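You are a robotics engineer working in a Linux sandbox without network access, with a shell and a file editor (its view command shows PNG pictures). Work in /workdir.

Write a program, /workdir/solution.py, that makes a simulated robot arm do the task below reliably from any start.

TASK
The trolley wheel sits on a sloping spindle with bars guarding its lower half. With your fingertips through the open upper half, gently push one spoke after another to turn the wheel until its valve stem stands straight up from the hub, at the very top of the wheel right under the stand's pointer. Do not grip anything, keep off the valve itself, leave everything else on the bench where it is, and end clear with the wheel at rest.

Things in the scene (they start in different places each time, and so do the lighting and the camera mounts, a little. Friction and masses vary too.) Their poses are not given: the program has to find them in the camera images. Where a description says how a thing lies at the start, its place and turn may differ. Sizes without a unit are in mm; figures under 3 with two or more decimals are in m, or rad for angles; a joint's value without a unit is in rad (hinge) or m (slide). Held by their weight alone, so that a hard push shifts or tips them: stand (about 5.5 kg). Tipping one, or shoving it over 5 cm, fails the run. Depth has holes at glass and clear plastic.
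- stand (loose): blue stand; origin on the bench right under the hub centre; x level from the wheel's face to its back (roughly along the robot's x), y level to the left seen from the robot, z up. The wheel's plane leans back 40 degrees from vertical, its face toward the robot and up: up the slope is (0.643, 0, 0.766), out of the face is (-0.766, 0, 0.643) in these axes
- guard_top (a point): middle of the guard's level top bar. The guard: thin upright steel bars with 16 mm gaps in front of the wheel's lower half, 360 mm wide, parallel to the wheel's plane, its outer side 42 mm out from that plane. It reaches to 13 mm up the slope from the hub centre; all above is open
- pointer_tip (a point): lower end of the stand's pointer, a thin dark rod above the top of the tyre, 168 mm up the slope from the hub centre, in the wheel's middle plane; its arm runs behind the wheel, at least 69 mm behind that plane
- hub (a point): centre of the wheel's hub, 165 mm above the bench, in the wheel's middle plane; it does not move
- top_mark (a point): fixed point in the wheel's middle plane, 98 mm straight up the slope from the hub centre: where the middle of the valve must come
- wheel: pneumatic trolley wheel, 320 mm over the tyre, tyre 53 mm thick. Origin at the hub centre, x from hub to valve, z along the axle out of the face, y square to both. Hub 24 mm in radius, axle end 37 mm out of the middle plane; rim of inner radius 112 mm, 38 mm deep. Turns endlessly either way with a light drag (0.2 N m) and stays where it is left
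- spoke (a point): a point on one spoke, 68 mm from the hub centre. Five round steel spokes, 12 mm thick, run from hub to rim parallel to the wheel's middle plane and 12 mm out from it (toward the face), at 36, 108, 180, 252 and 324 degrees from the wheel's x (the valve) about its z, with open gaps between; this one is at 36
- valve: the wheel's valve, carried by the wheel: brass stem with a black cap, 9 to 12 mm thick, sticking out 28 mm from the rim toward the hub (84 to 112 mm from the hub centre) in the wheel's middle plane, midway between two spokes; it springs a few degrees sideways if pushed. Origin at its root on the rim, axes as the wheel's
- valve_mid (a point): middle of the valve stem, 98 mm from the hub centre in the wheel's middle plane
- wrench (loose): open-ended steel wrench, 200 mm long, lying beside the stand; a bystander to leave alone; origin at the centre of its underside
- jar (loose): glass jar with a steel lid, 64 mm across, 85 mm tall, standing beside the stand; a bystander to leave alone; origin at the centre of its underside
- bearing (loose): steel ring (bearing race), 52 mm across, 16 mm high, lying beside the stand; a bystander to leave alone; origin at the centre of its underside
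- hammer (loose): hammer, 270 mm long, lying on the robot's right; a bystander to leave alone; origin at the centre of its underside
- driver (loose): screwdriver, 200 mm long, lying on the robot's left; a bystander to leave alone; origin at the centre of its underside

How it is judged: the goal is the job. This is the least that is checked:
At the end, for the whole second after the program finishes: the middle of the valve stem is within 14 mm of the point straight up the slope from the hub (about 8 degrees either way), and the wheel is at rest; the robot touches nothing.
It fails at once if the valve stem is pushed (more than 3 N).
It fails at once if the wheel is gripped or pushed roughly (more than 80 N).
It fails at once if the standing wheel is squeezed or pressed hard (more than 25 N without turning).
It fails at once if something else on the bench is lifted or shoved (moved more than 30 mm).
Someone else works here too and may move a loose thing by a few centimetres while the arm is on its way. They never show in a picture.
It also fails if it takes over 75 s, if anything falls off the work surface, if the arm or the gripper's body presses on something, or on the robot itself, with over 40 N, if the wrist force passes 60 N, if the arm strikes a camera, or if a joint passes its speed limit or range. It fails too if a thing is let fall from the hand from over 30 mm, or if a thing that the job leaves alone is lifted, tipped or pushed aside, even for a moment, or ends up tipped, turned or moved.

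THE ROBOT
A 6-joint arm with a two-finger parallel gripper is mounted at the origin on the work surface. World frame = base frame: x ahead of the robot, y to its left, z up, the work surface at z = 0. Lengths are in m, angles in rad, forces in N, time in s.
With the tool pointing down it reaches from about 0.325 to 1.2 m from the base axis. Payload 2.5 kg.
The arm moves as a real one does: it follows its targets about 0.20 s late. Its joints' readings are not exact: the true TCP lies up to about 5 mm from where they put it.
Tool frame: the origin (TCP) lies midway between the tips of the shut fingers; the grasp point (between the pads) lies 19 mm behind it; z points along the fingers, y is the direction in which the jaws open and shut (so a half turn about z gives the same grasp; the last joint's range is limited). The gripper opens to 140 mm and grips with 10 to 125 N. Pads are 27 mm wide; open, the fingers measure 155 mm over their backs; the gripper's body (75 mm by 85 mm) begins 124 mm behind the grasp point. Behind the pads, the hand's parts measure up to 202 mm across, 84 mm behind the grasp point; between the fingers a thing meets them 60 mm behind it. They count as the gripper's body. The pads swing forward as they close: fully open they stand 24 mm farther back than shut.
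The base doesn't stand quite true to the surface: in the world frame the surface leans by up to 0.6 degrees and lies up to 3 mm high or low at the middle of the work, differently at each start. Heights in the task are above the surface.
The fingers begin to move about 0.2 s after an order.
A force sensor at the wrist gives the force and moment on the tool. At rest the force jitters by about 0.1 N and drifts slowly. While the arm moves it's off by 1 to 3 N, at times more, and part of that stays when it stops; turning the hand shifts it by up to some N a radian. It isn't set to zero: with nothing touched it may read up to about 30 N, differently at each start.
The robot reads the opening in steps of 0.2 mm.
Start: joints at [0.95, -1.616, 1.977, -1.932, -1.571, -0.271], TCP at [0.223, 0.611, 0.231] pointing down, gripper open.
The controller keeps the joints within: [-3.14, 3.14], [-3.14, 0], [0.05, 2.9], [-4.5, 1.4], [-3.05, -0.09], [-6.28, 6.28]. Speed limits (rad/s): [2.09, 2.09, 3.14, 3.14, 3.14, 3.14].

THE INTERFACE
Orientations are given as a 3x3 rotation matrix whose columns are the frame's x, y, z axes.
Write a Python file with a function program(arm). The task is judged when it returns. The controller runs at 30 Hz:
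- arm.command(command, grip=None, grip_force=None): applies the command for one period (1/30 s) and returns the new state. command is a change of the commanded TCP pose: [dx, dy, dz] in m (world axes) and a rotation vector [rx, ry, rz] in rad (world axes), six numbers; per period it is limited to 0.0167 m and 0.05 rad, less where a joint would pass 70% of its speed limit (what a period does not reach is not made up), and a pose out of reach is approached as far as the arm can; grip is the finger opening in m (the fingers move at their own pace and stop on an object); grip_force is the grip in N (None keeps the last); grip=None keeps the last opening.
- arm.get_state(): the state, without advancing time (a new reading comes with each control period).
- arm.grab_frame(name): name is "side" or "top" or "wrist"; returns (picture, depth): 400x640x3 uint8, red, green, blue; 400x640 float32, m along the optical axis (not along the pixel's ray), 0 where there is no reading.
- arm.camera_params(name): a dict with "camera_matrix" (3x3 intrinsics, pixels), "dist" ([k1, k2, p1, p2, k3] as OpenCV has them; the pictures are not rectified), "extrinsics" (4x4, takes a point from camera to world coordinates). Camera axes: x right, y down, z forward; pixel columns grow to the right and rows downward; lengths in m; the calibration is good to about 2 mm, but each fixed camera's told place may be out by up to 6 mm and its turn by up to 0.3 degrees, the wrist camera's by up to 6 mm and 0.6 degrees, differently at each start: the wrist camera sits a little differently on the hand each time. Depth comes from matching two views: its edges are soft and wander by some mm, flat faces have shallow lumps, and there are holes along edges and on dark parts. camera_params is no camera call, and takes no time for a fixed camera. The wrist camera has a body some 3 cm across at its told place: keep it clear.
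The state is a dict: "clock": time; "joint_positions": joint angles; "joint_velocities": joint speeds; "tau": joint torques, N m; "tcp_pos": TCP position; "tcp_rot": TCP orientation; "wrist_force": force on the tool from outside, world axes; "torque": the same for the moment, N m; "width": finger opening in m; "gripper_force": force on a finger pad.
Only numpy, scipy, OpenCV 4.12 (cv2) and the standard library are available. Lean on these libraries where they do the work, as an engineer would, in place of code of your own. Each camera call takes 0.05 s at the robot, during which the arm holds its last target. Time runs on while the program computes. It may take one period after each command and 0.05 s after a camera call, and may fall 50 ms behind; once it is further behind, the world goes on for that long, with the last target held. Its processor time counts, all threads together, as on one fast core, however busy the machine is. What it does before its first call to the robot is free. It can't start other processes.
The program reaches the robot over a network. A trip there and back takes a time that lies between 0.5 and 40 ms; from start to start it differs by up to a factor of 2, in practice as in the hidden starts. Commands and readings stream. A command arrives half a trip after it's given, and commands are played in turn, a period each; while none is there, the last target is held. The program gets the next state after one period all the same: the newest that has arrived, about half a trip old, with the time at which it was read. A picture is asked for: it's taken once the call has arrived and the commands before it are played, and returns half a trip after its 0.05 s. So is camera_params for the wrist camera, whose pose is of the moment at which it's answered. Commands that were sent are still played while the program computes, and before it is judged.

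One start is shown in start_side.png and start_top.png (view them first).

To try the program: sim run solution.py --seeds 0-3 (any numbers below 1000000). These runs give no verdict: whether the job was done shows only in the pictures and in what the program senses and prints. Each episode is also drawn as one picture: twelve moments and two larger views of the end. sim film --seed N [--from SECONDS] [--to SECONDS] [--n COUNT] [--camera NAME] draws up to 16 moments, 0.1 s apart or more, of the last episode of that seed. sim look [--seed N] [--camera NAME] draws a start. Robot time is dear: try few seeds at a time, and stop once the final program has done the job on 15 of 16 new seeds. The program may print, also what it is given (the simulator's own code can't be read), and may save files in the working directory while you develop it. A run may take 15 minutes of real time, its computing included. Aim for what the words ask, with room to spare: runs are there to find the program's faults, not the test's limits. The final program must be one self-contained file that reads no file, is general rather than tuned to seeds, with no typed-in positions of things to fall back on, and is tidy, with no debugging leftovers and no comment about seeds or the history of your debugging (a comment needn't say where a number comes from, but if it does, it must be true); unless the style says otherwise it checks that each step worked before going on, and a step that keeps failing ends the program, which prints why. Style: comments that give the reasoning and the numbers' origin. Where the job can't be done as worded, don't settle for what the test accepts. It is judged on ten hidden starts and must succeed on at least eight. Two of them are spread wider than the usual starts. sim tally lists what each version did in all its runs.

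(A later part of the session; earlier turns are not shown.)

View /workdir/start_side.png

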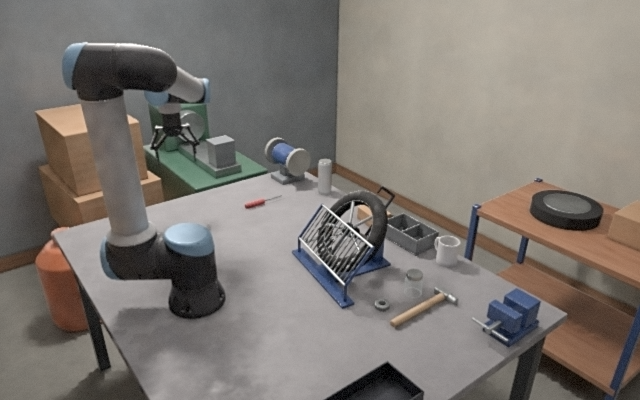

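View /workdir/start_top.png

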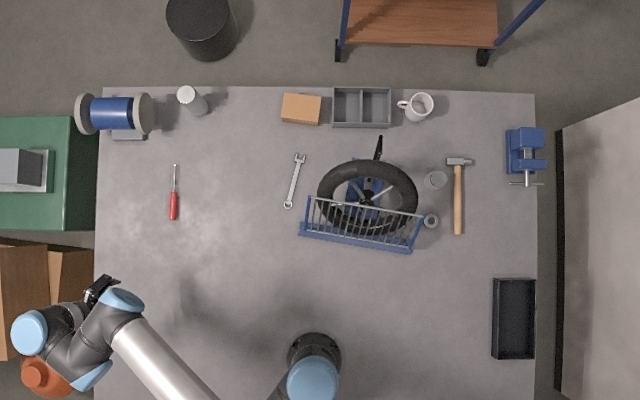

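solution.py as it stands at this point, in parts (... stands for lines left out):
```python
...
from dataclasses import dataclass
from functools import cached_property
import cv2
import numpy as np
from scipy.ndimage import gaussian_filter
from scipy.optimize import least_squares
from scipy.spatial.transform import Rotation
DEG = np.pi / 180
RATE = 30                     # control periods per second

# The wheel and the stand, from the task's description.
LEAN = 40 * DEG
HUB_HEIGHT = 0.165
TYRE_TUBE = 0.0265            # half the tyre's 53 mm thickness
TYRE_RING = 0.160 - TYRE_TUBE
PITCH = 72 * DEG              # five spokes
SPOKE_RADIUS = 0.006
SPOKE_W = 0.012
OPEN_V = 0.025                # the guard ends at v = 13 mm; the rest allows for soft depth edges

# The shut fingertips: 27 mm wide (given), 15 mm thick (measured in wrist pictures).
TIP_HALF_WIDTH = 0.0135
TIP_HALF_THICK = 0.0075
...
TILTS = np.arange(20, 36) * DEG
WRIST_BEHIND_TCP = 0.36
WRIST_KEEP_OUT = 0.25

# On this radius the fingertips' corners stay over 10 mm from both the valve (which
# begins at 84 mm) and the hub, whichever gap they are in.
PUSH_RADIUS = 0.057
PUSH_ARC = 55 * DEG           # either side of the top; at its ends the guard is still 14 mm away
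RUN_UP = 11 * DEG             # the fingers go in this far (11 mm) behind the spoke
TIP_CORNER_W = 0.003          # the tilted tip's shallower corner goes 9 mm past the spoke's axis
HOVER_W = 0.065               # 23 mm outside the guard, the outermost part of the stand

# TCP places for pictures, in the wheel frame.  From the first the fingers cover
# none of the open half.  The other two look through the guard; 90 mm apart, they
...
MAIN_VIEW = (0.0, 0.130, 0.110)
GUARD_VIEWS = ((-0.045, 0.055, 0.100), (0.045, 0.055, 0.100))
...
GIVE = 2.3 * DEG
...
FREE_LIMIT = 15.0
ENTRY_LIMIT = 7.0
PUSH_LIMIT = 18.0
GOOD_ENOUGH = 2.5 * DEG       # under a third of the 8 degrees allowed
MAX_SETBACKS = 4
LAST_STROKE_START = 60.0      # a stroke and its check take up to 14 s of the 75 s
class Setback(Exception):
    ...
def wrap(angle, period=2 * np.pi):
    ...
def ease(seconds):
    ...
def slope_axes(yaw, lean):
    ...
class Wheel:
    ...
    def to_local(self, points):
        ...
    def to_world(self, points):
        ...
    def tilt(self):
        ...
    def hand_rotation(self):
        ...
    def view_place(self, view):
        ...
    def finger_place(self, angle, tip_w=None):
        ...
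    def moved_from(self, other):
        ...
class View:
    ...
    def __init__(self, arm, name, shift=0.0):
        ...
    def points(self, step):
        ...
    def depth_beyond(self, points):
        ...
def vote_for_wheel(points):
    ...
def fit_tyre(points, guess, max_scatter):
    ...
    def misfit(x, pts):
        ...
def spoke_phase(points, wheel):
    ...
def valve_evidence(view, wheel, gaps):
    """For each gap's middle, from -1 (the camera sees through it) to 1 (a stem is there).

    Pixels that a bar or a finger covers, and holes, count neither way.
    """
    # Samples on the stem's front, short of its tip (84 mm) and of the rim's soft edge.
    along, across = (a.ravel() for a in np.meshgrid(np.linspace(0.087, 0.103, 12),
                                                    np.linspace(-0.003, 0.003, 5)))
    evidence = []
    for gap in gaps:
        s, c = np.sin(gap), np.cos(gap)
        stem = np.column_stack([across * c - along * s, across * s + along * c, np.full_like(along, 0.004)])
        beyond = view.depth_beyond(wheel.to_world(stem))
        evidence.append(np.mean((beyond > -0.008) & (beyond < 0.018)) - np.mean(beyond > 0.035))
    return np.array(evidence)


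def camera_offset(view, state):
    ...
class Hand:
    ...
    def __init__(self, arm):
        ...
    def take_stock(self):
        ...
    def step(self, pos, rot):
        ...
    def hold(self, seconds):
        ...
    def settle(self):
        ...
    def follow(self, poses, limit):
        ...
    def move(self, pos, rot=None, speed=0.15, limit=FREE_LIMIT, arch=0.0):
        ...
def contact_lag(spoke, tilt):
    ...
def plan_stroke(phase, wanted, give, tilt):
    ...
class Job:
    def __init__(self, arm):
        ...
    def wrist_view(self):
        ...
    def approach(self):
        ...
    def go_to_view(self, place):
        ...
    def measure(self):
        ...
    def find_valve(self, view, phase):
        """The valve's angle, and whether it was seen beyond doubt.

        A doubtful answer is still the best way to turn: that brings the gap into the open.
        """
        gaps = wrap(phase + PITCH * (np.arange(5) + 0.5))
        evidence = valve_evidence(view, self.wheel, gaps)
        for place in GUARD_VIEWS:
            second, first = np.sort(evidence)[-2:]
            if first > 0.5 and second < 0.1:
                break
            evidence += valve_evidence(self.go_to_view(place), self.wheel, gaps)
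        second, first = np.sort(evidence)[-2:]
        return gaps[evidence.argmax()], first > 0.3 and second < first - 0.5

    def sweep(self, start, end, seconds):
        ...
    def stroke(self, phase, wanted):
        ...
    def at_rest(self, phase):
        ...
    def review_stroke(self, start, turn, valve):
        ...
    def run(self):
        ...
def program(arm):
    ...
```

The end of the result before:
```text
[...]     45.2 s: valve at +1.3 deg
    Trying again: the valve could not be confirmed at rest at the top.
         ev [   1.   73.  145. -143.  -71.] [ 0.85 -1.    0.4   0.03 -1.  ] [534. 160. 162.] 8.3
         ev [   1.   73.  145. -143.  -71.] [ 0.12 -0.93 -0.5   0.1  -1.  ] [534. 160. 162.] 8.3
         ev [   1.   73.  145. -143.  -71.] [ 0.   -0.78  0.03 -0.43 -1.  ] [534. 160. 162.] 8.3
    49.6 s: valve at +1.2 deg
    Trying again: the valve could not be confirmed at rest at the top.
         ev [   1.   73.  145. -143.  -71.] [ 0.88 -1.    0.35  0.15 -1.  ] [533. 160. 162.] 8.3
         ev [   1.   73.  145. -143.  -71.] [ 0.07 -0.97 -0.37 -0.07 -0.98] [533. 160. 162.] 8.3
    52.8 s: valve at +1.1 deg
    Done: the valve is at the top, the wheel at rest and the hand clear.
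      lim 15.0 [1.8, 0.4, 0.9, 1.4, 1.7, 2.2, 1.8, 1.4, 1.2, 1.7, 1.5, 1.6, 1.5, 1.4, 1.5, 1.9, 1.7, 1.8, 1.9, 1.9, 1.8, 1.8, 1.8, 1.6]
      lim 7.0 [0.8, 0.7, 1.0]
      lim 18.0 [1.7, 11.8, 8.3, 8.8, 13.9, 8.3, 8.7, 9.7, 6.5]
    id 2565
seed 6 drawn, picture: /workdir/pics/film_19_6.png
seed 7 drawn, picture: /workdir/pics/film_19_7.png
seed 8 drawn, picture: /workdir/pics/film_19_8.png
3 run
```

```bash
cd /workdir; cat > t5.py <<'E'
import pickle,glob,numpy as np
from solution import *
np.set_printoptions(precision=2,suppress=True,linewidth=170)
class A:
    def __init__(s,f): s.f=f
    def grab_frame(s,n): return s.f[:2]
    def camera_params(s,n): return s.f[2]
D=[]
along, across = (a.ravel() for a in np.meshgrid(np.linspace(0.087, 0.103, 12),np.linspace(-0.003, 0.003, 5)))
for f in sorted(glob.glob('d/r_*.pkl')):
    st,fr=pickle.load(open(f,'rb'));off=camera_offset(View(A(fr[1]),''),fr[1][3]);w=None;groups=[]
    for x in fr[2:]:
        v=View(A(x),'',x[3]['tcp_rot']@off)
        if w is None: P=v.points(2);w=fit_tyre(P,vote_for_wheel(P[::4]),.0025)
        q=w.to_local(x[3]['tcp_pos'])
        if abs(q[0])<.01 and abs(q[2]-.11)<.005:
            P=v.points(2);w=fit_tyre(P,w,.0025);groups.append((w,wrap(spoke_phase(P,w)+PITCH*(np.arange(5)+.5)),[v]))
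        elif abs(q[2]-.1)<.005 and groups: groups[-1][2].append(v)
    for w,gaps,vs in groups:
        truth=sum(valve_evidence(v,w,gaps) for v in vs).argmax();G=[]
        for v in vs:
            B=[];R=[]
            for g in gaps:
                s,c=np.sin(g),np.cos(g);stem=np.column_stack([across*c-along*s,across*s+along*c,0*along+.004]);B.append(v.depth_beyond(w.to_world(stem)))
                cam=w.to_local(v.origin);e=stem+(stem-cam)*.023/(cam[2]-.004);R.append(np.hypot(e[:,0],e[:,1]))
            G.append((np.array(B),np.array(R)))
        D.append((f,gaps,truth,G))
pickle.dump(D,open('d/ev.pkl','wb'))
E
python3 t5.py; cat > t6.py <<'E'
import pickle,numpy as np
np.set_printoptions(precision=2,suppress=True,linewidth=170)
D=pickle.load(open('d/ev.pkl','rb'))
for lo,hi,rm in[(-.008,.018,1),(-.008,.008,1),(-.008,.006,1),(-.008,.018,.110),(-.008,.010,.112),(-.008,.010,.108),(-.012,.006,.112)]:
    T=[];F=[];M=[];top=[]
    for f,g,t,G in D:
        E=np.array([(((B>lo)&(B<hi)&(R<rm)).mean(1)-(B>.035).mean(1)) for B,R in G]);e=E.sum(0)
        F+=list(np.delete(E,t,1).max(1));M.append(e[t]-np.delete(e,t).max());T.append(e[t])
        if abs(g[t])<.1: top.append(E[0,t])
    print(lo,hi,rm,'false',np.sort(F)[-4:],'true',np.sort(T)[:5],'margin',np.sort(M)[:5],'top',min(top))
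E
python3 t6.py
```

```text
-0.008 0.018 1 false [0.35 0.38 0.4  0.4 ] true [0.12 0.52 0.55 0.57 0.58] margin [0.07 0.52 0.55 0.57 0.6 ] top 0.7333333333333333
-0.008 0.008 1 false [0.25 0.25 0.27 0.28] true [0.03 0.48 0.5  0.52 0.52] margin [-0.    0.48  0.5   0.52  0.52] top 0.6166666666666666
-0.008 0.006 1 false [0.22 0.22 0.23 0.23] true [-0.02  0.45  0.48  0.48  0.5 ] margin [-0.03  0.45  0.48  0.48  0.5 ] top 0.6166666666666666
-0.008 0.018 0.11 false [0.03 0.03 0.05 0.05] true [-0.12  0.18  0.37  0.48  0.5 ] margin [-0.17  0.5   0.55  0.57  0.68] top 0.7333333333333333
-0.008 0.01 0.112 false [0.03 0.03 0.05 0.05] true [-0.12  0.28  0.43  0.5   0.52] margin [-0.17  0.5   0.52  0.52  0.53] top 0.6499999999999999
-0.008 0.01 0.108 false [0.02 0.03 0.03 0.05] true [-0.12  0.08  0.22  0.32  0.37] margin [-0.13  0.5   0.52  0.52  0.53] top 0.6499999999999999
-0.012 0.006 0.112 false [0.03 0.03 0.05 0.07] true [-0.12  0.32  0.45  0.48  0.48] margin [-0.18  0.45  0.48  0.48  0.5 ] top 0.6166666666666666
```

```bash
cd /workdir; cat >> t6.py <<'E'
for f,g,t,G in D:
    E=np.array([(((B>-.008)&(B<.018)&(R<.112)).mean(1)-(B>.035).mean(1)) for B,R in G]);e=E.sum(0)
    if e[t]<.5 or np.delete(E,t,1).max()>.06: print(f,np.degrees(g),t,'\n',E)
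E
python3 t6.py | tail -n +8
```

```text
d/r_3269.pkl [   2.23   74.23  146.23 -141.77  -69.77] 3 
 [[-0.95 -1.    0.    0.28 -1.  ]
 [-0.15 -1.   -0.5   0.02 -0.87]]
d/r_5047.pkl [  18.34   90.34  162.34 -125.66  -53.66] 2 
 [[-1.   -0.98  0.05 -0.07 -1.  ]
 [ 0.   -0.18  0.4  -0.53 -1.  ]]
d/r_7952.pkl [  19.13   91.13  163.13 -124.87  -52.87] 3 
 [[-1.    0.05  0.   -0.12 -0.95]]
```

```bash
cd /workdir; python3 - <<'E'
s=open('solution.py').read()
def rep(a,b):
    global s
    assert s.count(a)==1,a
    s=s.replace(a,b)
rep("PITCH = 72","RIM_RADIUS = 0.112\nRIM_BACK_W = -0.019           # the rim is 38 mm deep\nPITCH = 72")
rep('''    evidence = []
    for gap''','''    camera = wheel.to_local(view.origin)
    evidence = []
    for gap''')
rep('''        evidence.append(np.mean((beyond > -0.008) & (beyond < 0.018)) - np.mean(beyond > 0.035))''','''        # A slanting ray that goes on to land inside the rim would pass for a stem.
        exits = camera + (stem - camera) * (RIM_BACK_W - camera[2]) / (stem[:, 2:] - camera[2])
        clears_rim = np.hypot(exits[:, 0], exits[:, 1]) < RIM_RADIUS
        solid = clears_rim & (beyond > -0.008) & (beyond < 0.018)
        evidence.append(solid.mean() - np.mean(beyond > 0.035))''')
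rep("PUSH_ARC = 55 * DEG           # either side of the top; at its ends the guard is still 14 mm away",
"""# Either side of the top: enough for a whole 72 degree pitch in one stroke, and at
# its ends the guard is still 19 mm away.
PUSH_ARC = 48 * DEG""")
rep("""            second, first = np.sort(evidence)[-2:]
            if first > 0.5 and second < 0.1:""","""            # An open stem scores 0.7 or more, one behind bars less, an empty gap under 0.1.
            second, first = np.sort(evidence)[-2:]
            if first > 0.45 and second < 0.1:""")
rep("first > 0.3 and second < first - 0.5","first > 0.3 and second < first - 0.35")
open('solution.py','w').write(s)
from solution import *
for t in (20,28,35):
  print([ (round(min(abs(plan_stroke(ph*DEG,s*3.,g*DEG,t*DEG)[3]) for ph in np.arange(-38,38,.25) for s in(1,-1))/DEG,1)) for g in(-2,2.3,10)])
print(plan_stroke(0,3,GIVE,20*DEG)/DEG)
E
cat solution.py
```

```text
[np.float64(19.9), np.float64(15.5), np.float64(7.8)]
[np.float64(20.7), np.float64(16.4), np.float64(8.6)]
[np.float64(21.6), np.float64(18.1), np.float64(10.4)]
[-24.70023349 -13.70023349  47.33444965  68.23668213]
"""Turn the trolley wheel, spoke by spoke, until its valve stands at the top.

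The top camera finds the wheel roughly.  From then on the wrist camera measures
it afresh before every stroke, and the shut fingertips push one spoke at a time
along an arc in the open upper half.  Everything is measured in depth, so the
lighting does not matter.

Wheel frame: origin at the hub; u to the right as the robot sees the face, v up
the slope, w out of the face.  It does not turn with the wheel.  Angles on the
wheel run from the top, positive anticlockwise (to the left).  Units: m, rad, N, s.
"""
from dataclasses import dataclass
from functools import cached_property

import cv2
import numpy as np
from scipy.ndimage import gaussian_filter
from scipy.optimize import least_squares
from scipy.spatial.transform import Rotation

DEG = np.pi / 180
RATE = 30                     # control periods per second

# The wheel and the stand, from the task's description.
LEAN = 40 * DEG
HUB_HEIGHT = 0.165
TYRE_TUBE = 0.0265            # half the tyre's 53 mm thickness
TYRE_RING = 0.160 - TYRE_TUBE
RIM_RADIUS = 0.112
RIM_BACK_W = -0.019           # the rim is 38 mm deep
PITCH = 72 * DEG              # five spokes
SPOKE_RADIUS = 0.006
SPOKE_W = 0.012
OPEN_V = 0.025                # the guard ends at v = 13 mm; the rest allows for soft depth edges

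# The shut fingertips: 27 mm wide (given), 15 mm thick (measured in wrist pictures).
TIP_HALF_WIDTH = 0.0135
TIP_HALF_THICK = 0.0075

# The hand points more steeply than the axle, which leans the fingers away from the
# guard.  At 20 degrees the wrist camera sees the wheel nearly face on.  A stand near
# the robot needs more: the wrist's centre, 0.36 m behind the TCP, cannot come within
# 0.174 m of the base axis (the arm has a UR10e's geometry) and is kept well outside that.
TILTS = np.arange(20, 36) * DEG
WRIST_BEHIND_TCP = 0.36
WRIST_KEEP_OUT = 0.25

# On this radius the fingertips' corners stay over 10 mm from both the valve (which
# begins at 84 mm) and the hub, whichever gap they are in.
PUSH_RADIUS = 0.057
# Either side of the top: enough for a whole 72 degree pitch in one stroke, and at
# its ends the guard is still 19 mm away.
PUSH_ARC = 48 * DEG
RUN_UP = 11 * DEG             # the fingers go in this far (11 mm) behind the spoke
TIP_CORNER_W = 0.003          # the tilted tip's shallower corner goes 9 mm past the spoke's axis
HOVER_W = 0.065               # 23 mm outside the guard, the outermost part of the stand

# TCP places for pictures, in the wheel frame.  From the first the fingers cover
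# none of the open half.  The other two look through the guard; 90 mm apart, they
# shift its bars by half their spacing, so no bar hides the valve from both.
MAIN_VIEW = (0.0, 0.130, 0.110)
GUARD_VIEWS = ((-0.045, 0.055, 0.100), (0.045, 0.055, 0.100))

# The fingers yield about 2 mm (measured) before the wheel follows them.
GIVE = 2.3 * DEG

# Force limits.  The sensor is off by up to 3 N in motion.  The drag alone takes
# 0.2 N m / 57 mm = 3.5 N; with the wheel's inertia and the pads' friction a push
# measures about 10 N.  On a standing wheel 25 N is too much.
FREE_LIMIT = 15.0
ENTRY_LIMIT = 7.0
PUSH_LIMIT = 18.0

GOOD_ENOUGH = 2.5 * DEG       # under a third of the 8 degrees allowed
MAX_SETBACKS = 4
LAST_STROKE_START = 60.0      # a stroke and its check take up to 14 s of the 75 s


class Setback(Exception):
    """A step did not work; the hand is clear of the wheel and may try again."""


def wrap(angle, period=2 * np.pi):
    return (angle + period / 2) % period - period / 2


def ease(seconds):
    """Progress from 0 to 1, one value a period, starting and ending at rest."""
    count = max(2, int(np.ceil(seconds * RATE)))
    return (1 - np.cos(np.pi * np.arange(1, count + 1) / count)) / 2


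def slope_axes(yaw, lean):
    """Columns u, v, w in world axes, for a face turned by yaw and leaning back by lean."""
    s, c = np.sin(lean), np.cos(lean)
    return Rotation.from_euler("z", yaw).as_matrix() @ np.array([[0, s, -c], [-1, 0, 0], [0, c, s]])


@dataclass
class Wheel:
    hub: np.ndarray
    yaw: float
    lean: float = LEAN

    def to_local(self, points):
        return (points - self.hub) @ slope_axes(self.yaw, self.lean)

    def to_world(self, points):
        return self.hub + np.asarray(points) @ slope_axes(self.yaw, self.lean).T

    @cached_property
    def tilt(self):
        """The hand's least tilt that keeps the wrist off the base in the nearest views."""
        for tilt in TILTS:
            back = slope_axes(self.yaw, self.lean + tilt)[:, 2]
            wrists = self.to_world(GUARD_VIEWS) + WRIST_BEHIND_TCP * back
            if np.hypot(wrists[:, 0], wrists[:, 1]).min() > WRIST_KEEP_OUT:
                break
        return tilt

    def hand_rotation(self):
        """Jaws level, camera (on the tool's +x side) below the fingers: it then faces the wheel."""
        u, v, w = slope_axes(self.yaw, self.lean + self.tilt).T
        return Rotation.from_matrix(np.column_stack([-v, -u, -w]))

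    def view_place(self, view):
        """TCP for a view; a steeper hand moves up the slope so as to see the same part."""
        u, v, w = view
        return self.to_world([u, v + w * np.tan(self.tilt - TILTS[0]), w])

    def finger_place(self, angle, tip_w=None):
        """TCP for fingers whose axis crosses the spokes' plane on the push arc.

        The tip is at height tip_w, or by default at pushing depth.
        """
        if tip_w is None:
            tip_w = TIP_CORNER_W - TIP_HALF_WIDTH * np.sin(self.tilt)
        slant = (tip_w - SPOKE_W) * np.tan(self.tilt)
        return self.to_world([-PUSH_RADIUS * np.sin(angle), PUSH_RADIUS * np.cos(angle) + slant, tip_w])

    def moved_from(self, other):
        """Roughly how far the middle of the wheel lies from another estimate of it."""
        return np.linalg.norm(self.hub - other.hub) + PUSH_RADIUS * abs(self.yaw - other.yaw)


# ---------------------------------------------------------------- seeing

class View:
    """One depth picture with its camera; shift corrects the camera's told place."""

    def __init__(self, arm, name, shift=0.0):
        _, self.depth = arm.grab_frame(name)
        params = arm.camera_params(name)
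        self.matrix, self.dist = params["camera_matrix"], params["dist"]
        self.axes = params["extrinsics"][:3, :3]
        self.origin = params["extrinsics"][:3, 3] + shift

    def points(self, step):
        """World points of every step-th pixel that has a reading."""
        rows, cols = np.nonzero(self.depth[::step, ::step])
        rows, cols = rows * step, cols * step
        pixels = np.column_stack([cols, rows]).astype(float)
        rays = cv2.undistortPoints(pixels[:, None], self.matrix, self.dist)[:, 0]
        depth = self.depth[rows, cols].astype(float)[:, None]
        return self.origin + np.hstack([rays * depth, depth]) @ self.axes.T

    def depth_beyond(self, points):
        """How far behind each world point the camera sees a surface (NaN: no reading)."""
        local = (points - self.origin) @ self.axes
        pixels, _ = cv2.projectPoints(local, np.zeros(3), np.zeros(3), self.matrix, self.dist)
        seen = cv2.remap(self.depth, pixels.astype(np.float32), None, cv2.INTER_NEAREST)[:, 0]
        return np.where(seen > 0, seen - local[:, 2], np.nan)


def vote_for_wheel(points):
    """Rough wheel pose from anywhere in the arm's reach, by a Hough vote.

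    The lean and the hub's height are known, so for each yaw a point on the tyre's
    face tells, by its height alone, the two places where the hub can be.
    """
    face_w, cell = 0.020, 0.010
    xs, ys = np.arange(0.25, 1.2, cell), np.arange(-0.7, 0.7, cell)
    v = (points[:, 2] - HUB_HEIGHT - face_w * np.sin(LEAN)) / np.cos(LEAN)
    usable = (v > -0.05) & (v < TYRE_RING)      # lower down are the guard and the clutter
    points, v = points[usable], v[usable]
    u = np.sqrt(TYRE_RING ** 2 - v ** 2)
    offsets = np.vstack([np.column_stack([side * u, v, np.full_like(v, face_w)]) for side in (1, -1)])
    best_votes, best = 0.0, None
    for yaw in np.arange(-70, 71, 5) * DEG:
        hubs = np.vstack([points, points]) - offsets @ slope_axes(yaw, LEAN).T
        votes = gaussian_filter(np.histogram2d(hubs[:, 0], hubs[:, 1], [xs, ys])[0], 1.2)
        i, j = np.unravel_index(votes.argmax(), votes.shape)
        if votes[i, j] > best_votes:
            best_votes = votes[i, j]
            best = Wheel(np.array([xs[i] + cell / 2, ys[j] + cell / 2, HUB_HEIGHT]), yaw)
    if best is None:
        raise Setback("nothing of the wheel's height is in view")
    return best


def fit_tyre(points, guess, max_scatter):
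    """Refine a wheel pose by fitting a torus to the tyre above the guard."""
    def misfit(x, pts):
        u, v, w = Wheel(x[:3], x[3], x[4]).to_local(pts).T
        return np.hypot(np.hypot(u, v) - TYRE_RING, w) - TYRE_TUBE

    x = np.r_[guess.hub, guess.yaw, guess.lean]
    for gate in (0.030, 0.015, 0.008, 0.008):
        above_guard = Wheel(x[:3], x[3], x[4]).to_local(points)[:, 1] > OPEN_V
        tyre = points[above_guard & (np.abs(misfit(x, points)) < gate)]
        if len(tyre) < 300:
            raise Setback("too little of the tyre is in view")
        tyre = tyre[::max(1, len(tyre) // 1500)]
        x = least_squares(misfit, x, args=(tyre,), loss="soft_l1", f_scale=0.002, max_nfev=20).x
    # The bench's tilt and the cameras' errors stay well inside these bounds.
    if (misfit(x, tyre).std() > max_scatter or abs(x[2] - HUB_HEIGHT) > 0.020
            or abs(x[4] - LEAN) > 10 * DEG):
        raise Setback("what is in view does not fit the tyre")
    return Wheel(x[:3], x[3], x[4])


def spoke_phase(points, wheel):
    """Angle of the spoke nearest the top: the mean, modulo 72 degrees, of all open spokes."""
    u, v, w = wheel.to_local(points).T
    radius = np.hypot(u, v)
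    on_spoke = (radius > 0.040) & (radius < 0.100) & (v > OPEN_V) & (w > 0.008) & (w < 0.026)
    angles = np.arctan2(-u, v)[on_spoke]
    if len(angles) < 60:
        raise Setback("no spokes are in view")
    phase = np.angle(np.exp(5j * angles).sum()) / 5
    # The valve's front may reach into this slab; drop what lies off the spokes.
    offsets = wrap(angles - phase, PITCH)
    close = np.abs(offsets) < 14 * DEG
    if close.mean() < 0.7:
        raise Setback("the spokes do not stand out")
    return phase + offsets[close].mean()


def valve_evidence(view, wheel, gaps):
    """For each gap's middle, from -1 (the camera sees through it) to 1 (a stem is there).

    Pixels that a bar or a finger covers, and holes, count neither way.
    """
    # Samples on the stem's front, short of its tip (84 mm) and of the rim's soft edge.
    along, across = (a.ravel() for a in np.meshgrid(np.linspace(0.087, 0.103, 12),
                                                    np.linspace(-0.003, 0.003, 5)))
    camera = wheel.to_local(view.origin)
    evidence = []
    for gap in gaps:
        s, c = np.sin(gap), np.cos(gap)
        stem = np.column_stack([across * c - along * s, across * s + along * c, np.full_like(along, 0.004)])
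        beyond = view.depth_beyond(wheel.to_world(stem))
        # A slanting ray that goes on to land inside the rim would pass for a stem.
        exits = camera + (stem - camera) * (RIM_BACK_W - camera[2]) / (stem[:, 2:] - camera[2])
        clears_rim = np.hypot(exits[:, 0], exits[:, 1]) < RIM_RADIUS
        solid = clears_rim & (beyond > -0.008) & (beyond < 0.018)
        evidence.append(solid.mean() - np.mean(beyond > 0.035))
    return np.array(evidence)


def camera_offset(view, state):
    """The wrist camera's mounting error across the fingers, in tool axes.

    The side of the shut pads is in view and its true place on the hand is known;
    what is measured after this correction lies right relative to the fingertips.
    """
    x, y, z = ((view.points(1) - state["tcp_pos"]) @ state["tcp_rot"]).T
    pads = (z > -0.035) & (z < -0.010) & (np.abs(y) < 0.020) & (np.abs(x - TIP_HALF_WIDTH) < 0.012)
    if pads.sum() < 100:
        raise Setback("the fingertips are not in view")
    side = np.median(x[pads])
    flat = pads & (np.abs(x - side) < 0.0015)
    return np.array([TIP_HALF_WIDTH - side, -np.percentile(y[flat], [10, 90]).mean(), 0.0])


# ---------------------------------------------------------------- moving

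class Hand:
    """Smooth moves of the shut hand, each watched by the wrist's force sensor."""

    def __init__(self, arm):
        self.arm = arm
        self.state = arm.get_state()
        self.take_stock()

    def take_stock(self):
        """At rest and touching nothing: the target is the reading, and the force is zero."""
        self.pos = self.state["tcp_pos"].copy()
        self.rot = Rotation.from_matrix(self.state["tcp_rot"])
        self.force_zero = self.state["wrist_force"].copy()

    def step(self, pos, rot):
        change = np.r_[pos - self.pos, (rot * self.rot.inv()).as_rotvec()]
        self.state = self.arm.command(change, grip=0.0, grip_force=20.0)
        self.pos, self.rot = pos, rot

    def hold(self, seconds):
        for _ in range(round(seconds * RATE)):
            self.step(self.pos, self.rot)

    def settle(self):
        """Wait out the arm's 0.2 s lag and the network's, then until the joints stand."""
        self.hold(0.3)
        for _ in range(RATE):
            if np.abs(self.state["joint_velocities"]).max() < 0.005:
                break
            self.step(self.pos, self.rot)
        self.take_stock()

    def follow(self, poses, limit):
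        """Play the poses; on too much force, go back along them and raise a Setback."""
        trail = [(self.pos, self.rot)]
        for pose in poses:
            self.step(*pose)
            trail.append(pose)
            force = np.linalg.norm(self.state["wrist_force"] - self.force_zero)
            if force > limit:
                # The target leads the arm by some 7 periods, so undo twice that, quickly.
                for earlier in trail[::-1][:15:2]:
                    self.step(*earlier)
                raise Setback(f"the hand met {force:.0f} N where {limit:.0f} N is the most expected")

    def move(self, pos, rot=None, speed=0.15, limit=FREE_LIMIT, arch=0.0):
        """Move at a mean speed (and 0.5 rad/s at most), bowed upward by arch times the length."""
        turn = np.zeros(3) if rot is None else (rot * self.rot.inv()).as_rotvec()
        way = pos - self.pos
        lift = arch * np.linalg.norm(way)
        seconds = max(0.4, np.linalg.norm(way) / speed, np.linalg.norm(turn) / 0.5)
        self.follow([(self.pos + a * way + [0, 0, 4 * a * (1 - a) * lift],
                      Rotation.from_rotvec(a * turn) * self.rot) for a in ease(seconds)], limit)


def contact_lag(spoke, tilt):
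    """Angle between a spoke and the middle of the fingertips when they touch it.

    Seen along the fingers, the tips are a rectangle and the spoke is a 12 mm band,
    foreshortened by the hand's tilt.
    """
    across, up = np.cos(spoke) * np.cos(tilt), np.sin(spoke)
    reach = SPOKE_RADIUS * np.hypot(across, up) + TIP_HALF_THICK * abs(across) + TIP_HALF_WIDTH * abs(up)
    return np.arcsin(reach / np.cos(tilt) / PUSH_RADIUS)


def plan_stroke(phase, wanted, give, tilt):
    """Finger angles (entry, touch, end) and the wheel's turn for one stroke toward wanted.

    Planned for an anticlockwise turn and mirrored for a clockwise one.  It takes the
    rearmost spoke that the fingers can get behind, which allows the longest push.
    """
    side = np.sign(wanted)
    spoke = next(s for s in wrap(side * phase, PITCH) + PITCH * np.arange(2)
                 if s - contact_lag(s, tilt) - RUN_UP >= -PUSH_ARC)
    turns = np.linspace(0, abs(wanted), 200)
    ends = spoke + turns - contact_lag(spoke + turns, tilt) + give
    last = np.nonzero(ends <= PUSH_ARC)[0][-1]
    touch = spoke - contact_lag(spoke, tilt)
    return side * np.array([touch - RUN_UP, touch, ends[last], turns[last]])


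# ---------------------------------------------------------------- the job

class Job:
    def __init__(self, arm):
        self.arm = arm
        self.hand = Hand(arm)
        self.wheel = None
        self.offset = None
        self.give = {1: GIVE, -1: GIVE}     # by direction of turn

    def wrist_view(self):
        return View(self.arm, "wrist", self.hand.rot.apply(self.offset))

    def approach(self):
        """Find the wheel from above, bring the hand before it and calibrate the wrist camera."""
        if self.wheel is None:
            points = View(self.arm, "top").points(1)
            # From 1.5 m up the tyre's depth scatters by some 3 mm.
            self.wheel = fit_tyre(points, vote_for_wheel(points), max_scatter=0.005)
        # The arch carries the hand over the tyre, the pointer and all else on the bench.
        self.hand.move(self.wheel.view_place(MAIN_VIEW), self.wheel.hand_rotation(), speed=0.17, arch=0.2)
        self.hand.settle()
        if self.hand.state["width"] > 0.002:
            raise Setback("the fingers did not shut")
        self.offset = camera_offset(View(self.arm, "wrist"), self.hand.state)

    def go_to_view(self, place):
        self.hand.move(self.wheel.view_place(place), self.wheel.hand_rotation())
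        self.hand.settle()
        return self.wrist_view()

    def measure(self):
        """Update the wheel's pose from the main view; return that view and the spokes' phase."""
        for _ in range(3):
            view = self.go_to_view(MAIN_VIEW)
            points, before = view.points(2), self.wheel
            # Voting anew finds the stand even if someone has moved it.
            self.wheel = fit_tyre(points, vote_for_wheel(points[::4]), max_scatter=0.0025)
            if self.wheel.moved_from(before) < 0.012:
                return view, spoke_phase(points, self.wheel)
        raise Setback("the stand does not stay in one place")

    def find_valve(self, view, phase):
        """The valve's angle, and whether it was seen beyond doubt.

        A doubtful answer is still the best way to turn: that brings the gap into the open.
        """
        gaps = wrap(phase + PITCH * (np.arange(5) + 0.5))
        evidence = valve_evidence(view, self.wheel, gaps)
        for place in GUARD_VIEWS:
            # An open stem scores 0.7 or more, one behind bars less, an empty gap under 0.1.
            second, first = np.sort(evidence)[-2:]
            if first > 0.45 and second < 0.1:
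                break
            evidence += valve_evidence(self.go_to_view(place), self.wheel, gaps)
        second, first = np.sort(evidence)[-2:]
        return gaps[evidence.argmax()], first > 0.3 and second < first - 0.35

    def sweep(self, start, end, seconds):
        self.hand.follow([(self.wheel.finger_place(start + a * (end - start)), self.hand.rot)
                          for a in ease(seconds)], PUSH_LIMIT)

    def stroke(self, phase, wanted):
        """Push one spoke as far toward the wanted turn as the opening allows; return the turn."""
        hand, wheel = self.hand, self.wheel
        side = np.sign(wanted)
        entry, touch, end, turn = plan_stroke(phase, wanted, self.give[side], wheel.tilt)
        hand.move(wheel.finger_place(entry, HOVER_W), wheel.hand_rotation())
        hand.settle()
        if fit_tyre(self.wrist_view().points(2), wheel, max_scatter=0.0025).moved_from(wheel) > 0.006:
            raise Setback("the stand has moved since it was measured")
        try:
            hand.move(wheel.finger_place(entry), speed=0.05, limit=ENTRY_LIMIT)
            # Meet the spoke at a crawl, so that the wheel is not knocked ahead...
            met = touch + side * min(2 * DEG, abs(end - touch))
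            self.sweep(entry, met, 0.9)
            # ...and brake more gently than its drag does, so that it never coasts on.
            self.sweep(met, end, 0.5 + abs(end - met) / 0.45)
            hand.hold(0.2)
            # Leave the spoke before drawing out, or the pads would drag it.
            self.sweep(end, end - side * 7 * DEG, 0.4)
        finally:
            way_out = (HOVER_W - wheel.to_local(hand.pos)[2]) / np.cos(wheel.tilt)
            hand.move(hand.pos - hand.rot.apply([0, 0, way_out]), speed=0.10, limit=np.inf)
        return turn

    def at_rest(self, phase):
        self.hand.hold(0.5)
        later = spoke_phase(self.wrist_view().points(2), self.wheel)
        return abs(wrap(later - phase, PITCH)) < 0.7 * DEG

    def review_stroke(self, start, turn, valve):
        """Check that the valve went where the stroke should have taken it."""
        side = np.sign(turn)
        shortfall = side * wrap(start + turn - valve)
        if abs(shortfall) > 10 * DEG:
            raise Setback("the wheel did not turn as far as it was pushed")
        # The finishing strokes all end at the same place, so one that missed tells the next.
        if abs(start + turn) < DEG:
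            self.give[side] = np.clip(self.give[side] + shortfall, -2 * DEG, 10 * DEG)

    def run(self):
        """Measure, push, and measure again until the valve is up; return how it ended."""
        setbacks, last_stroke = 0, None
        while True:
            try:
                if self.offset is None:
                    self.approach()
                view, phase = self.measure()
                valve, sure = self.find_valve(view, phase)
                now = self.hand.state["clock"]
                print(f"{now:4.1f} s: valve at {valve / DEG:+.1f} deg{'' if sure else ' (in doubt)'}")
                if abs(valve) < GOOD_ENOUGH:
                    if sure and self.at_rest(phase):
                        return "Done: the valve is at the top, the wheel at rest and the hand clear."
                    raise Setback("the valve could not be confirmed at rest at the top")
                if now > LAST_STROKE_START:
                    return "Stopped: no time is left for another stroke."
                if last_stroke and sure:
                    self.review_stroke(*last_stroke, valve)
                turn = self.stroke(phase, -valve)
                last_stroke = (valve, turn) if sure else None
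            except Setback as why:
                setbacks, last_stroke = setbacks + 1, None
                if setbacks >= MAX_SETBACKS:
                    return f"Stopped after {setbacks} setbacks, the last: {why}."
                print(f"Trying again: {why}.")
                self.hand.settle()


def program(arm):
    job = Job(arm)
    print(job.run())
    job.hand.settle()
```

```bash
cd /workdir; python3 - <<'E'
s=open('solution.py').read()
def rep(a,b):
    global s
    assert s.count(a)==1,a
    s=s.replace(a,b)
rep("""Everything is measured in depth, so the
lighting does not matter.""","""Everything is measured in depth, because
in shadow the steel and brass lose their colour.""")
rep("An open stem scores 0.7 or more, one behind bars less, an empty gap under 0.1.","An open stem scores about 0.8, one behind bars less, an empty gap under 0.1.")
rep("""                if setbacks >= MAX_SETBACKS:
                    return f"Stopped after {setbacks} setbacks, the last: {why}.\"""","""                if setbacks >= MAX_SETBACKS or self.hand.state["clock"] > LAST_STROKE_START:
                    return f"Stopped at setback {setbacks}, with no tries or time left: {why}.\"""")
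open('solution.py','w').write(s)
E
sim run solution.py --seeds 100-105
```

```text
seed 100: ran (34.33 s, 0.17 s of it while the program computed)
  peaks (forces smoothed over 0.04 s; joint_speed as a share of its limit): {'wrist_N': 9.75, 'joint_speed': 0.4}
  printed:
     7.7 s: valve at -143.4 deg
    15.3 s: valve at -112.9 deg
    24.4 s: valve at -40.2 deg
    32.1 s: valve at +0.7 deg
    Done: the valve is at the top, the wheel at rest and the hand clear.
seed 101: ran (35.17 s, 0.12 s of it while the program computed)
  peaks (forces smoothed over 0.04 s; joint_speed as a share of its limit): {'wrist_N': 9.83, 'joint_speed': 0.35}
  printed:
     8.0 s: valve at +162.4 deg
    16.1 s: valve at +112.9 deg
    25.2 s: valve at +40.3 deg
    32.9 s: valve at +0.9 deg
    Done: the valve is at the top, the wheel at rest and the hand clear.
seed 102: ran (35.23 s, 0.17 s of it while the program computed)
  peaks (forces smoothed over 0.04 s; joint_speed as a share of its limit): {'wrist_N': 9.57, 'joint_speed': 0.32}
  printed:
     8.0 s: valve at -166.0 deg
    16.3 s: valve at -111.8 deg
    25.4 s: valve at -38.9 deg
    33.0 s: valve at +1.6 deg
    Done: the valve is at the top, the wheel at rest and the hand clear.
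seed 103: ran (34.93 s, 0.23 s of it while the program computed)
  peaks (forces smoothed over 0.04 s; joint_speed as a share of its limit): {'wrist_N': 9.67, 'joint_speed': 0.46}
  printed:
     6.8 s: valve at -152.8 deg
    15.8 s: valve at -112.8 deg
    24.8 s: valve at -41.3 deg
    32.6 s: valve at -0.9 deg
    Done: the valve is at the top, the wheel at rest and the hand clear.
seed 104: ran (34.85 s, 0.17 s of it while the program computed)
  peaks (forces smoothed over 0.04 s; joint_speed as a share of its limit): {'wrist_N': 9.53, 'joint_speed': 0.39}
  printed:
     7.4 s: valve at +168.1 deg
    15.8 s: valve at +110.8 deg
    24.8 s: valve at +39.3 deg
    32.5 s: valve at +0.3 deg
    Done: the valve is at the top, the wheel at rest and the hand clear.
seed 105: ran (36.75 s, 0.15 s of it while the program computed)
  peaks (forces smoothed over 0.04 s; joint_speed as a share of its limit): {'wrist_N': 9.05, 'joint_speed': 0.37}
  printed:
     9.2 s: valve at +170.8 deg
    17.7 s: valve at +112.2 deg
    26.7 s: valve at +40.1 deg
    34.5 s: valve at +0.4 deg
    Done: the valve is at the top, the wheel at rest and the hand clear.
seed 100 drawn, picture: /workdir/pics/film_25_100.png
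seed 101 drawn, picture: /workdir/pics/film_25_101.png
seed 102 drawn, picture: /workdir/pics/film_25_102.png
seed 103 drawn, picture: /workdir/pics/film_25_103.png
seed 104 drawn, picture: /workdir/pics/film_25_104.png
seed 105 drawn, picture: /workdir/pics/film_25_105.png
6 run
```

```bash
cd /workdir; sim run solution.py --seeds 106-110 | grep -v drawn
```

View /workdir/pics/film_25_102.png

```text
seed 106: ran (34.86 s, 0.07 s of it while the program computed)
  peaks (forces smoothed over 0.04 s; joint_speed as a share of its limit): {'wrist_N': 10.72, 'joint_speed': 0.38}
  printed:
     8.2 s: valve at -144.4 deg
    15.8 s: valve at -112.9 deg
    24.9 s: valve at -39.9 deg
    32.6 s: valve at -0.7 deg
    Done: the valve is at the top, the wheel at rest and the hand clear.
seed 107: ran (34.38 s, 0.17 s of it while the program computed)
  peaks (forces smoothed over 0.04 s; joint_speed as a share of its limit): {'wrist_N': 9.38, 'joint_speed': 0.44}
  printed:
     6.9 s: valve at +178.9 deg
    15.5 s: valve at +111.0 deg
    24.4 s: valve at +38.7 deg
    32.1 s: valve at -1.1 deg
    Done: the valve is at the top, the wheel at rest and the hand clear.
seed 108: ran (34.15 s, 0.21 s of it while the program computed)
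  peaks (forces smoothed over 0.04 s; joint_speed as a share of its limit): {'wrist_N': 9.72, 'joint_speed': 0.44}
  printed:
     7.3 s: valve at +157.5 deg
    15.3 s: valve at +111.1 deg
    24.2 s: valve at +39.1 deg
    31.9 s: valve at -0.1 deg
    Done: the valve is at the top, the wheel at rest and the hand clear.
seed 109: ran (34.63 s, 0.23 s of it while the program computed)
  peaks (forces smoothed over 0.04 s; joint_speed as a share of its limit): {'wrist_N': 10.37, 'joint_speed': 0.42}
  printed:
     7.1 s: valve at -172.4 deg
    15.7 s: valve at -112.0 deg
    24.7 s: valve at -39.5 deg
    32.3 s: valve at +1.5 deg
    Done: the valve is at the top, the wheel at rest and the hand clear.
seed 110: ran (32.04 s, 0.23 s of it while the program computed)
  peaks (forces smoothed over 0.04 s; joint_speed as a share of its limit): {'wrist_N': 11.52, 'joint_speed': 0.4}
  printed:
     5.2 s: valve at +157.4 deg
    13.2 s: valve at +110.0 deg
    22.1 s: valve at +37.6 deg
    29.7 s: valve at -1.0 deg
    Done: the valve is at the top, the wheel at rest and the hand clear.
5 run
```

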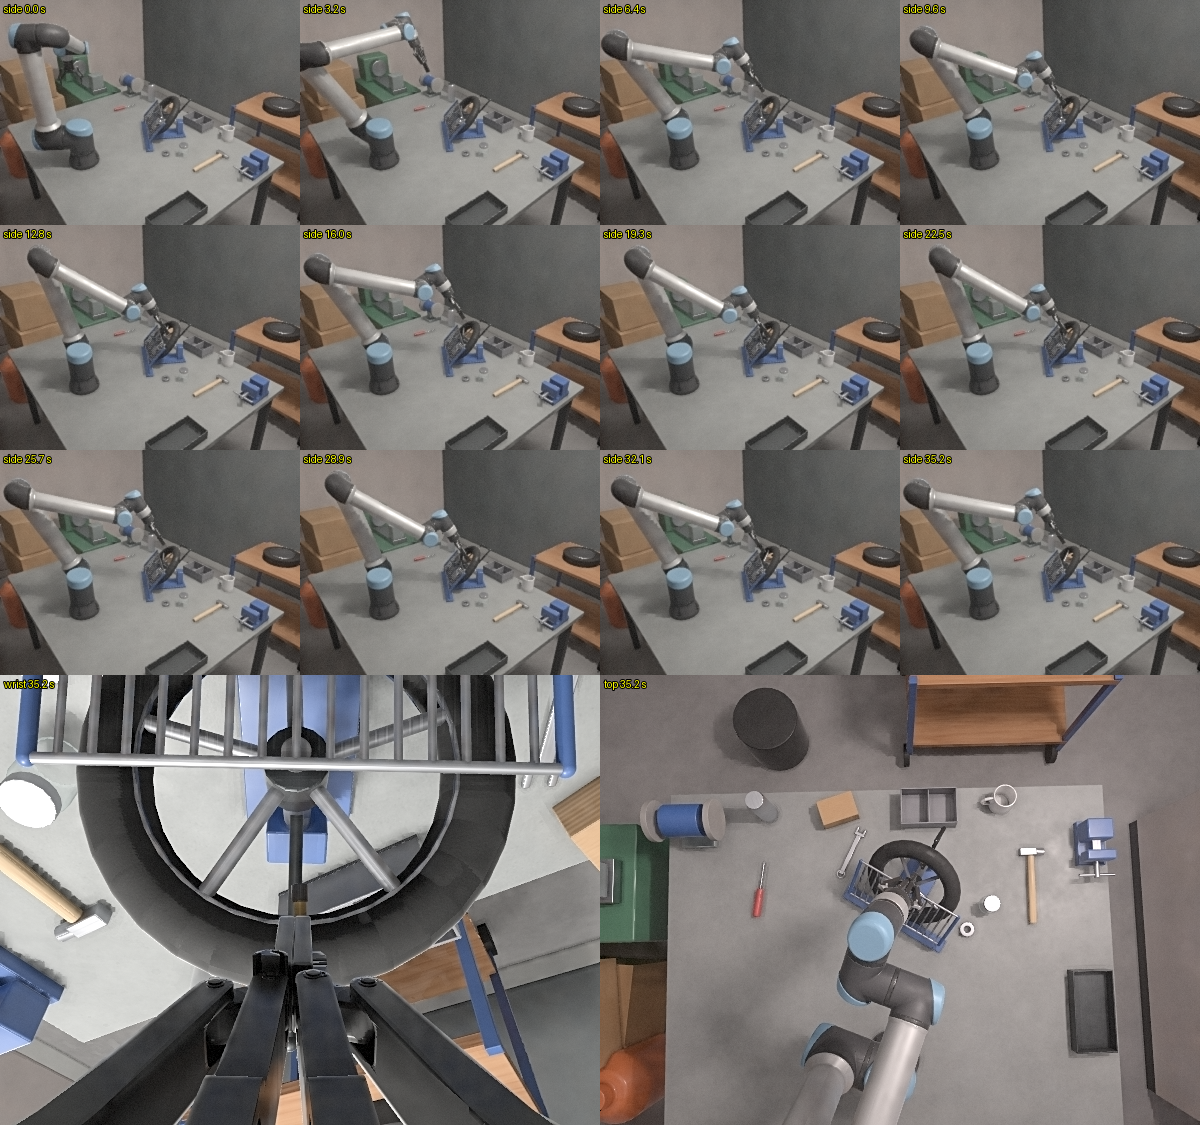

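```bash
cd /workdir; sim run solution.py --seeds 111-115 | grep -v drawn; sim tally solution.py; python3 - <<'E'
import cv2,glob,numpy as np
T=[]
for s in range(100,116):
    im=cv2.imread(glob.glob(f'pics/film_*_{s}.png')[0])[700:960,150:450].copy();cv2.putText(im,str(s),(4,20),0,.7,(0,255,255),2);T.append(im)
cv2.imwrite('pics/ends.png',np.vstack([np.hstack(T[i:i+4]) for i in range(0,16,4)]))
E
```

View /workdir/pics/ends.png

```text
seed 111: ran (35.26 s, 0.15 s of it while the program computed)
  peaks (forces smoothed over 0.04 s; joint_speed as a share of its limit): {'wrist_N': 10.04, 'joint_speed': 0.43}
  printed:
     8.2 s: valve at -158.8 deg
    16.2 s: valve at -112.9 deg
    25.2 s: valve at -39.8 deg
    33.0 s: valve at -0.0 deg
    Done: the valve is at the top, the wheel at rest and the hand clear.
seed 112: ran (32.82 s, 0.12 s of it while the program computed)
  peaks (forces smoothed over 0.04 s; joint_speed as a share of its limit): {'wrist_N': 9.75, 'joint_speed': 0.37}
  printed:
     6.5 s: valve at +146.5 deg
    14.1 s: valve at +109.8 deg
    23.0 s: valve at +38.1 deg
    30.6 s: valve at -0.2 deg
    Done: the valve is at the top, the wheel at rest and the hand clear.
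seed 113: ran (35.64 s, 0.16 s of it while the program computed)
  peaks (forces smoothed over 0.04 s; joint_speed as a share of its limit): {'wrist_N': 9.4, 'joint_speed': 0.4}
  printed:
     8.3 s: valve at +174.6 deg
    16.7 s: valve at +111.1 deg
    25.7 s: valve at +39.0 deg
    33.4 s: valve at +0.6 deg
    Done: the valve is at the top, the wheel at rest and the hand clear.
seed 114: ran (36.28 s, 0.12 s of it while the program computed)
  peaks (forces smoothed over 0.04 s; joint_speed as a share of its limit): {'wrist_N': 10.08, 'joint_speed': 0.47}
  printed:
     7.6 s: valve at -171.0 deg
    17.2 s: valve at -112.5 deg
    26.3 s: valve at -40.6 deg
    34.0 s: valve at +0.5 deg
    Done: the valve is at the top, the wheel at rest and the hand clear.
seed 115: ran (39.43 s, 0.16 s of it while the program computed)
  peaks (forces smoothed over 0.04 s; joint_speed as a share of its limit): {'wrist_N': 9.51, 'joint_speed': 0.47}
  printed:
     7.0 s: valve at +139.4 deg
    14.4 s: valve at +109.2 deg
    23.3 s: valve at +36.9 deg
    30.8 s: valve at -2.5 deg
    37.2 s: valve at +0.0 deg
    Done: the valve is at the top, the wheel at rest and the hand clear.
5 run
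version 1, p0.py: 4 runs, on seeds 0-3; peak wrist force 0 N, highest fall 0 mm, largest shift of a thing to be left alone 0 mm
version 2, p1.py: 4 runs, on seeds 0-3; peak wrist force 0 N, highest fall 0 mm, largest shift of a thing to be left alone 0 mm
version 3, dbg.py: 3 runs, on seeds 0-2; peak wrist force 11 N, highest fall 0 mm, largest shift of a thing to be left alone 0 mm
version 4, dbg.py: 5 runs, on seeds 3-7; peak wrist force 11 N, highest fall 0 mm, largest shift of a thing to be left alone 0 mm
version 5, stress.py: 3 runs, on seeds 6-8; peak wrist force 12 N, highest fall 0 mm, largest shift of a thing to be left alone 0 mm
version 6, solution.py as it stands: 16 runs, on seeds 100-115; peak wrist force 12 N, highest fall 0 mm, largest shift of a thing to be left alone 0 mm
```

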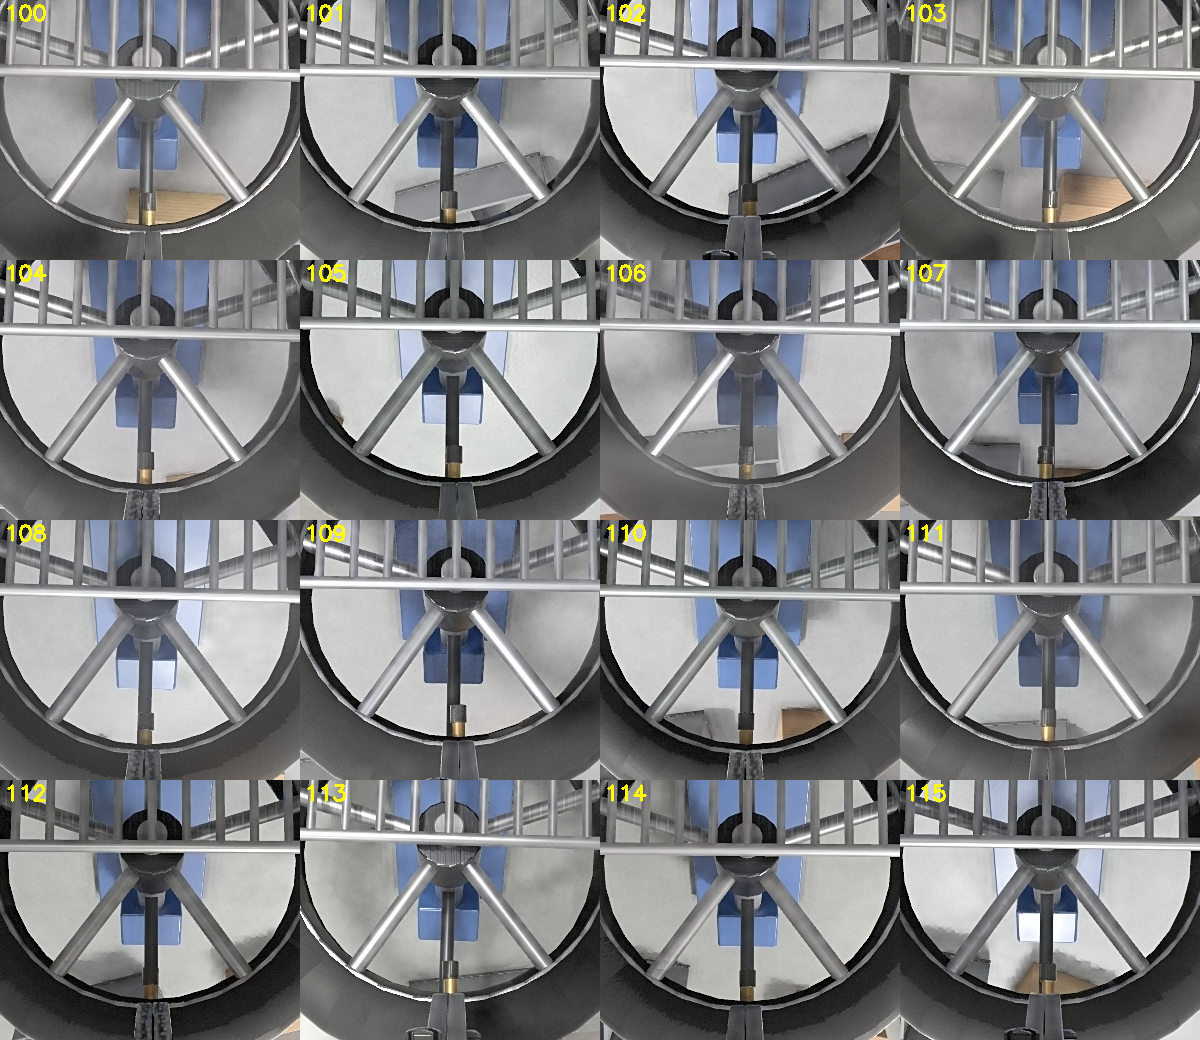

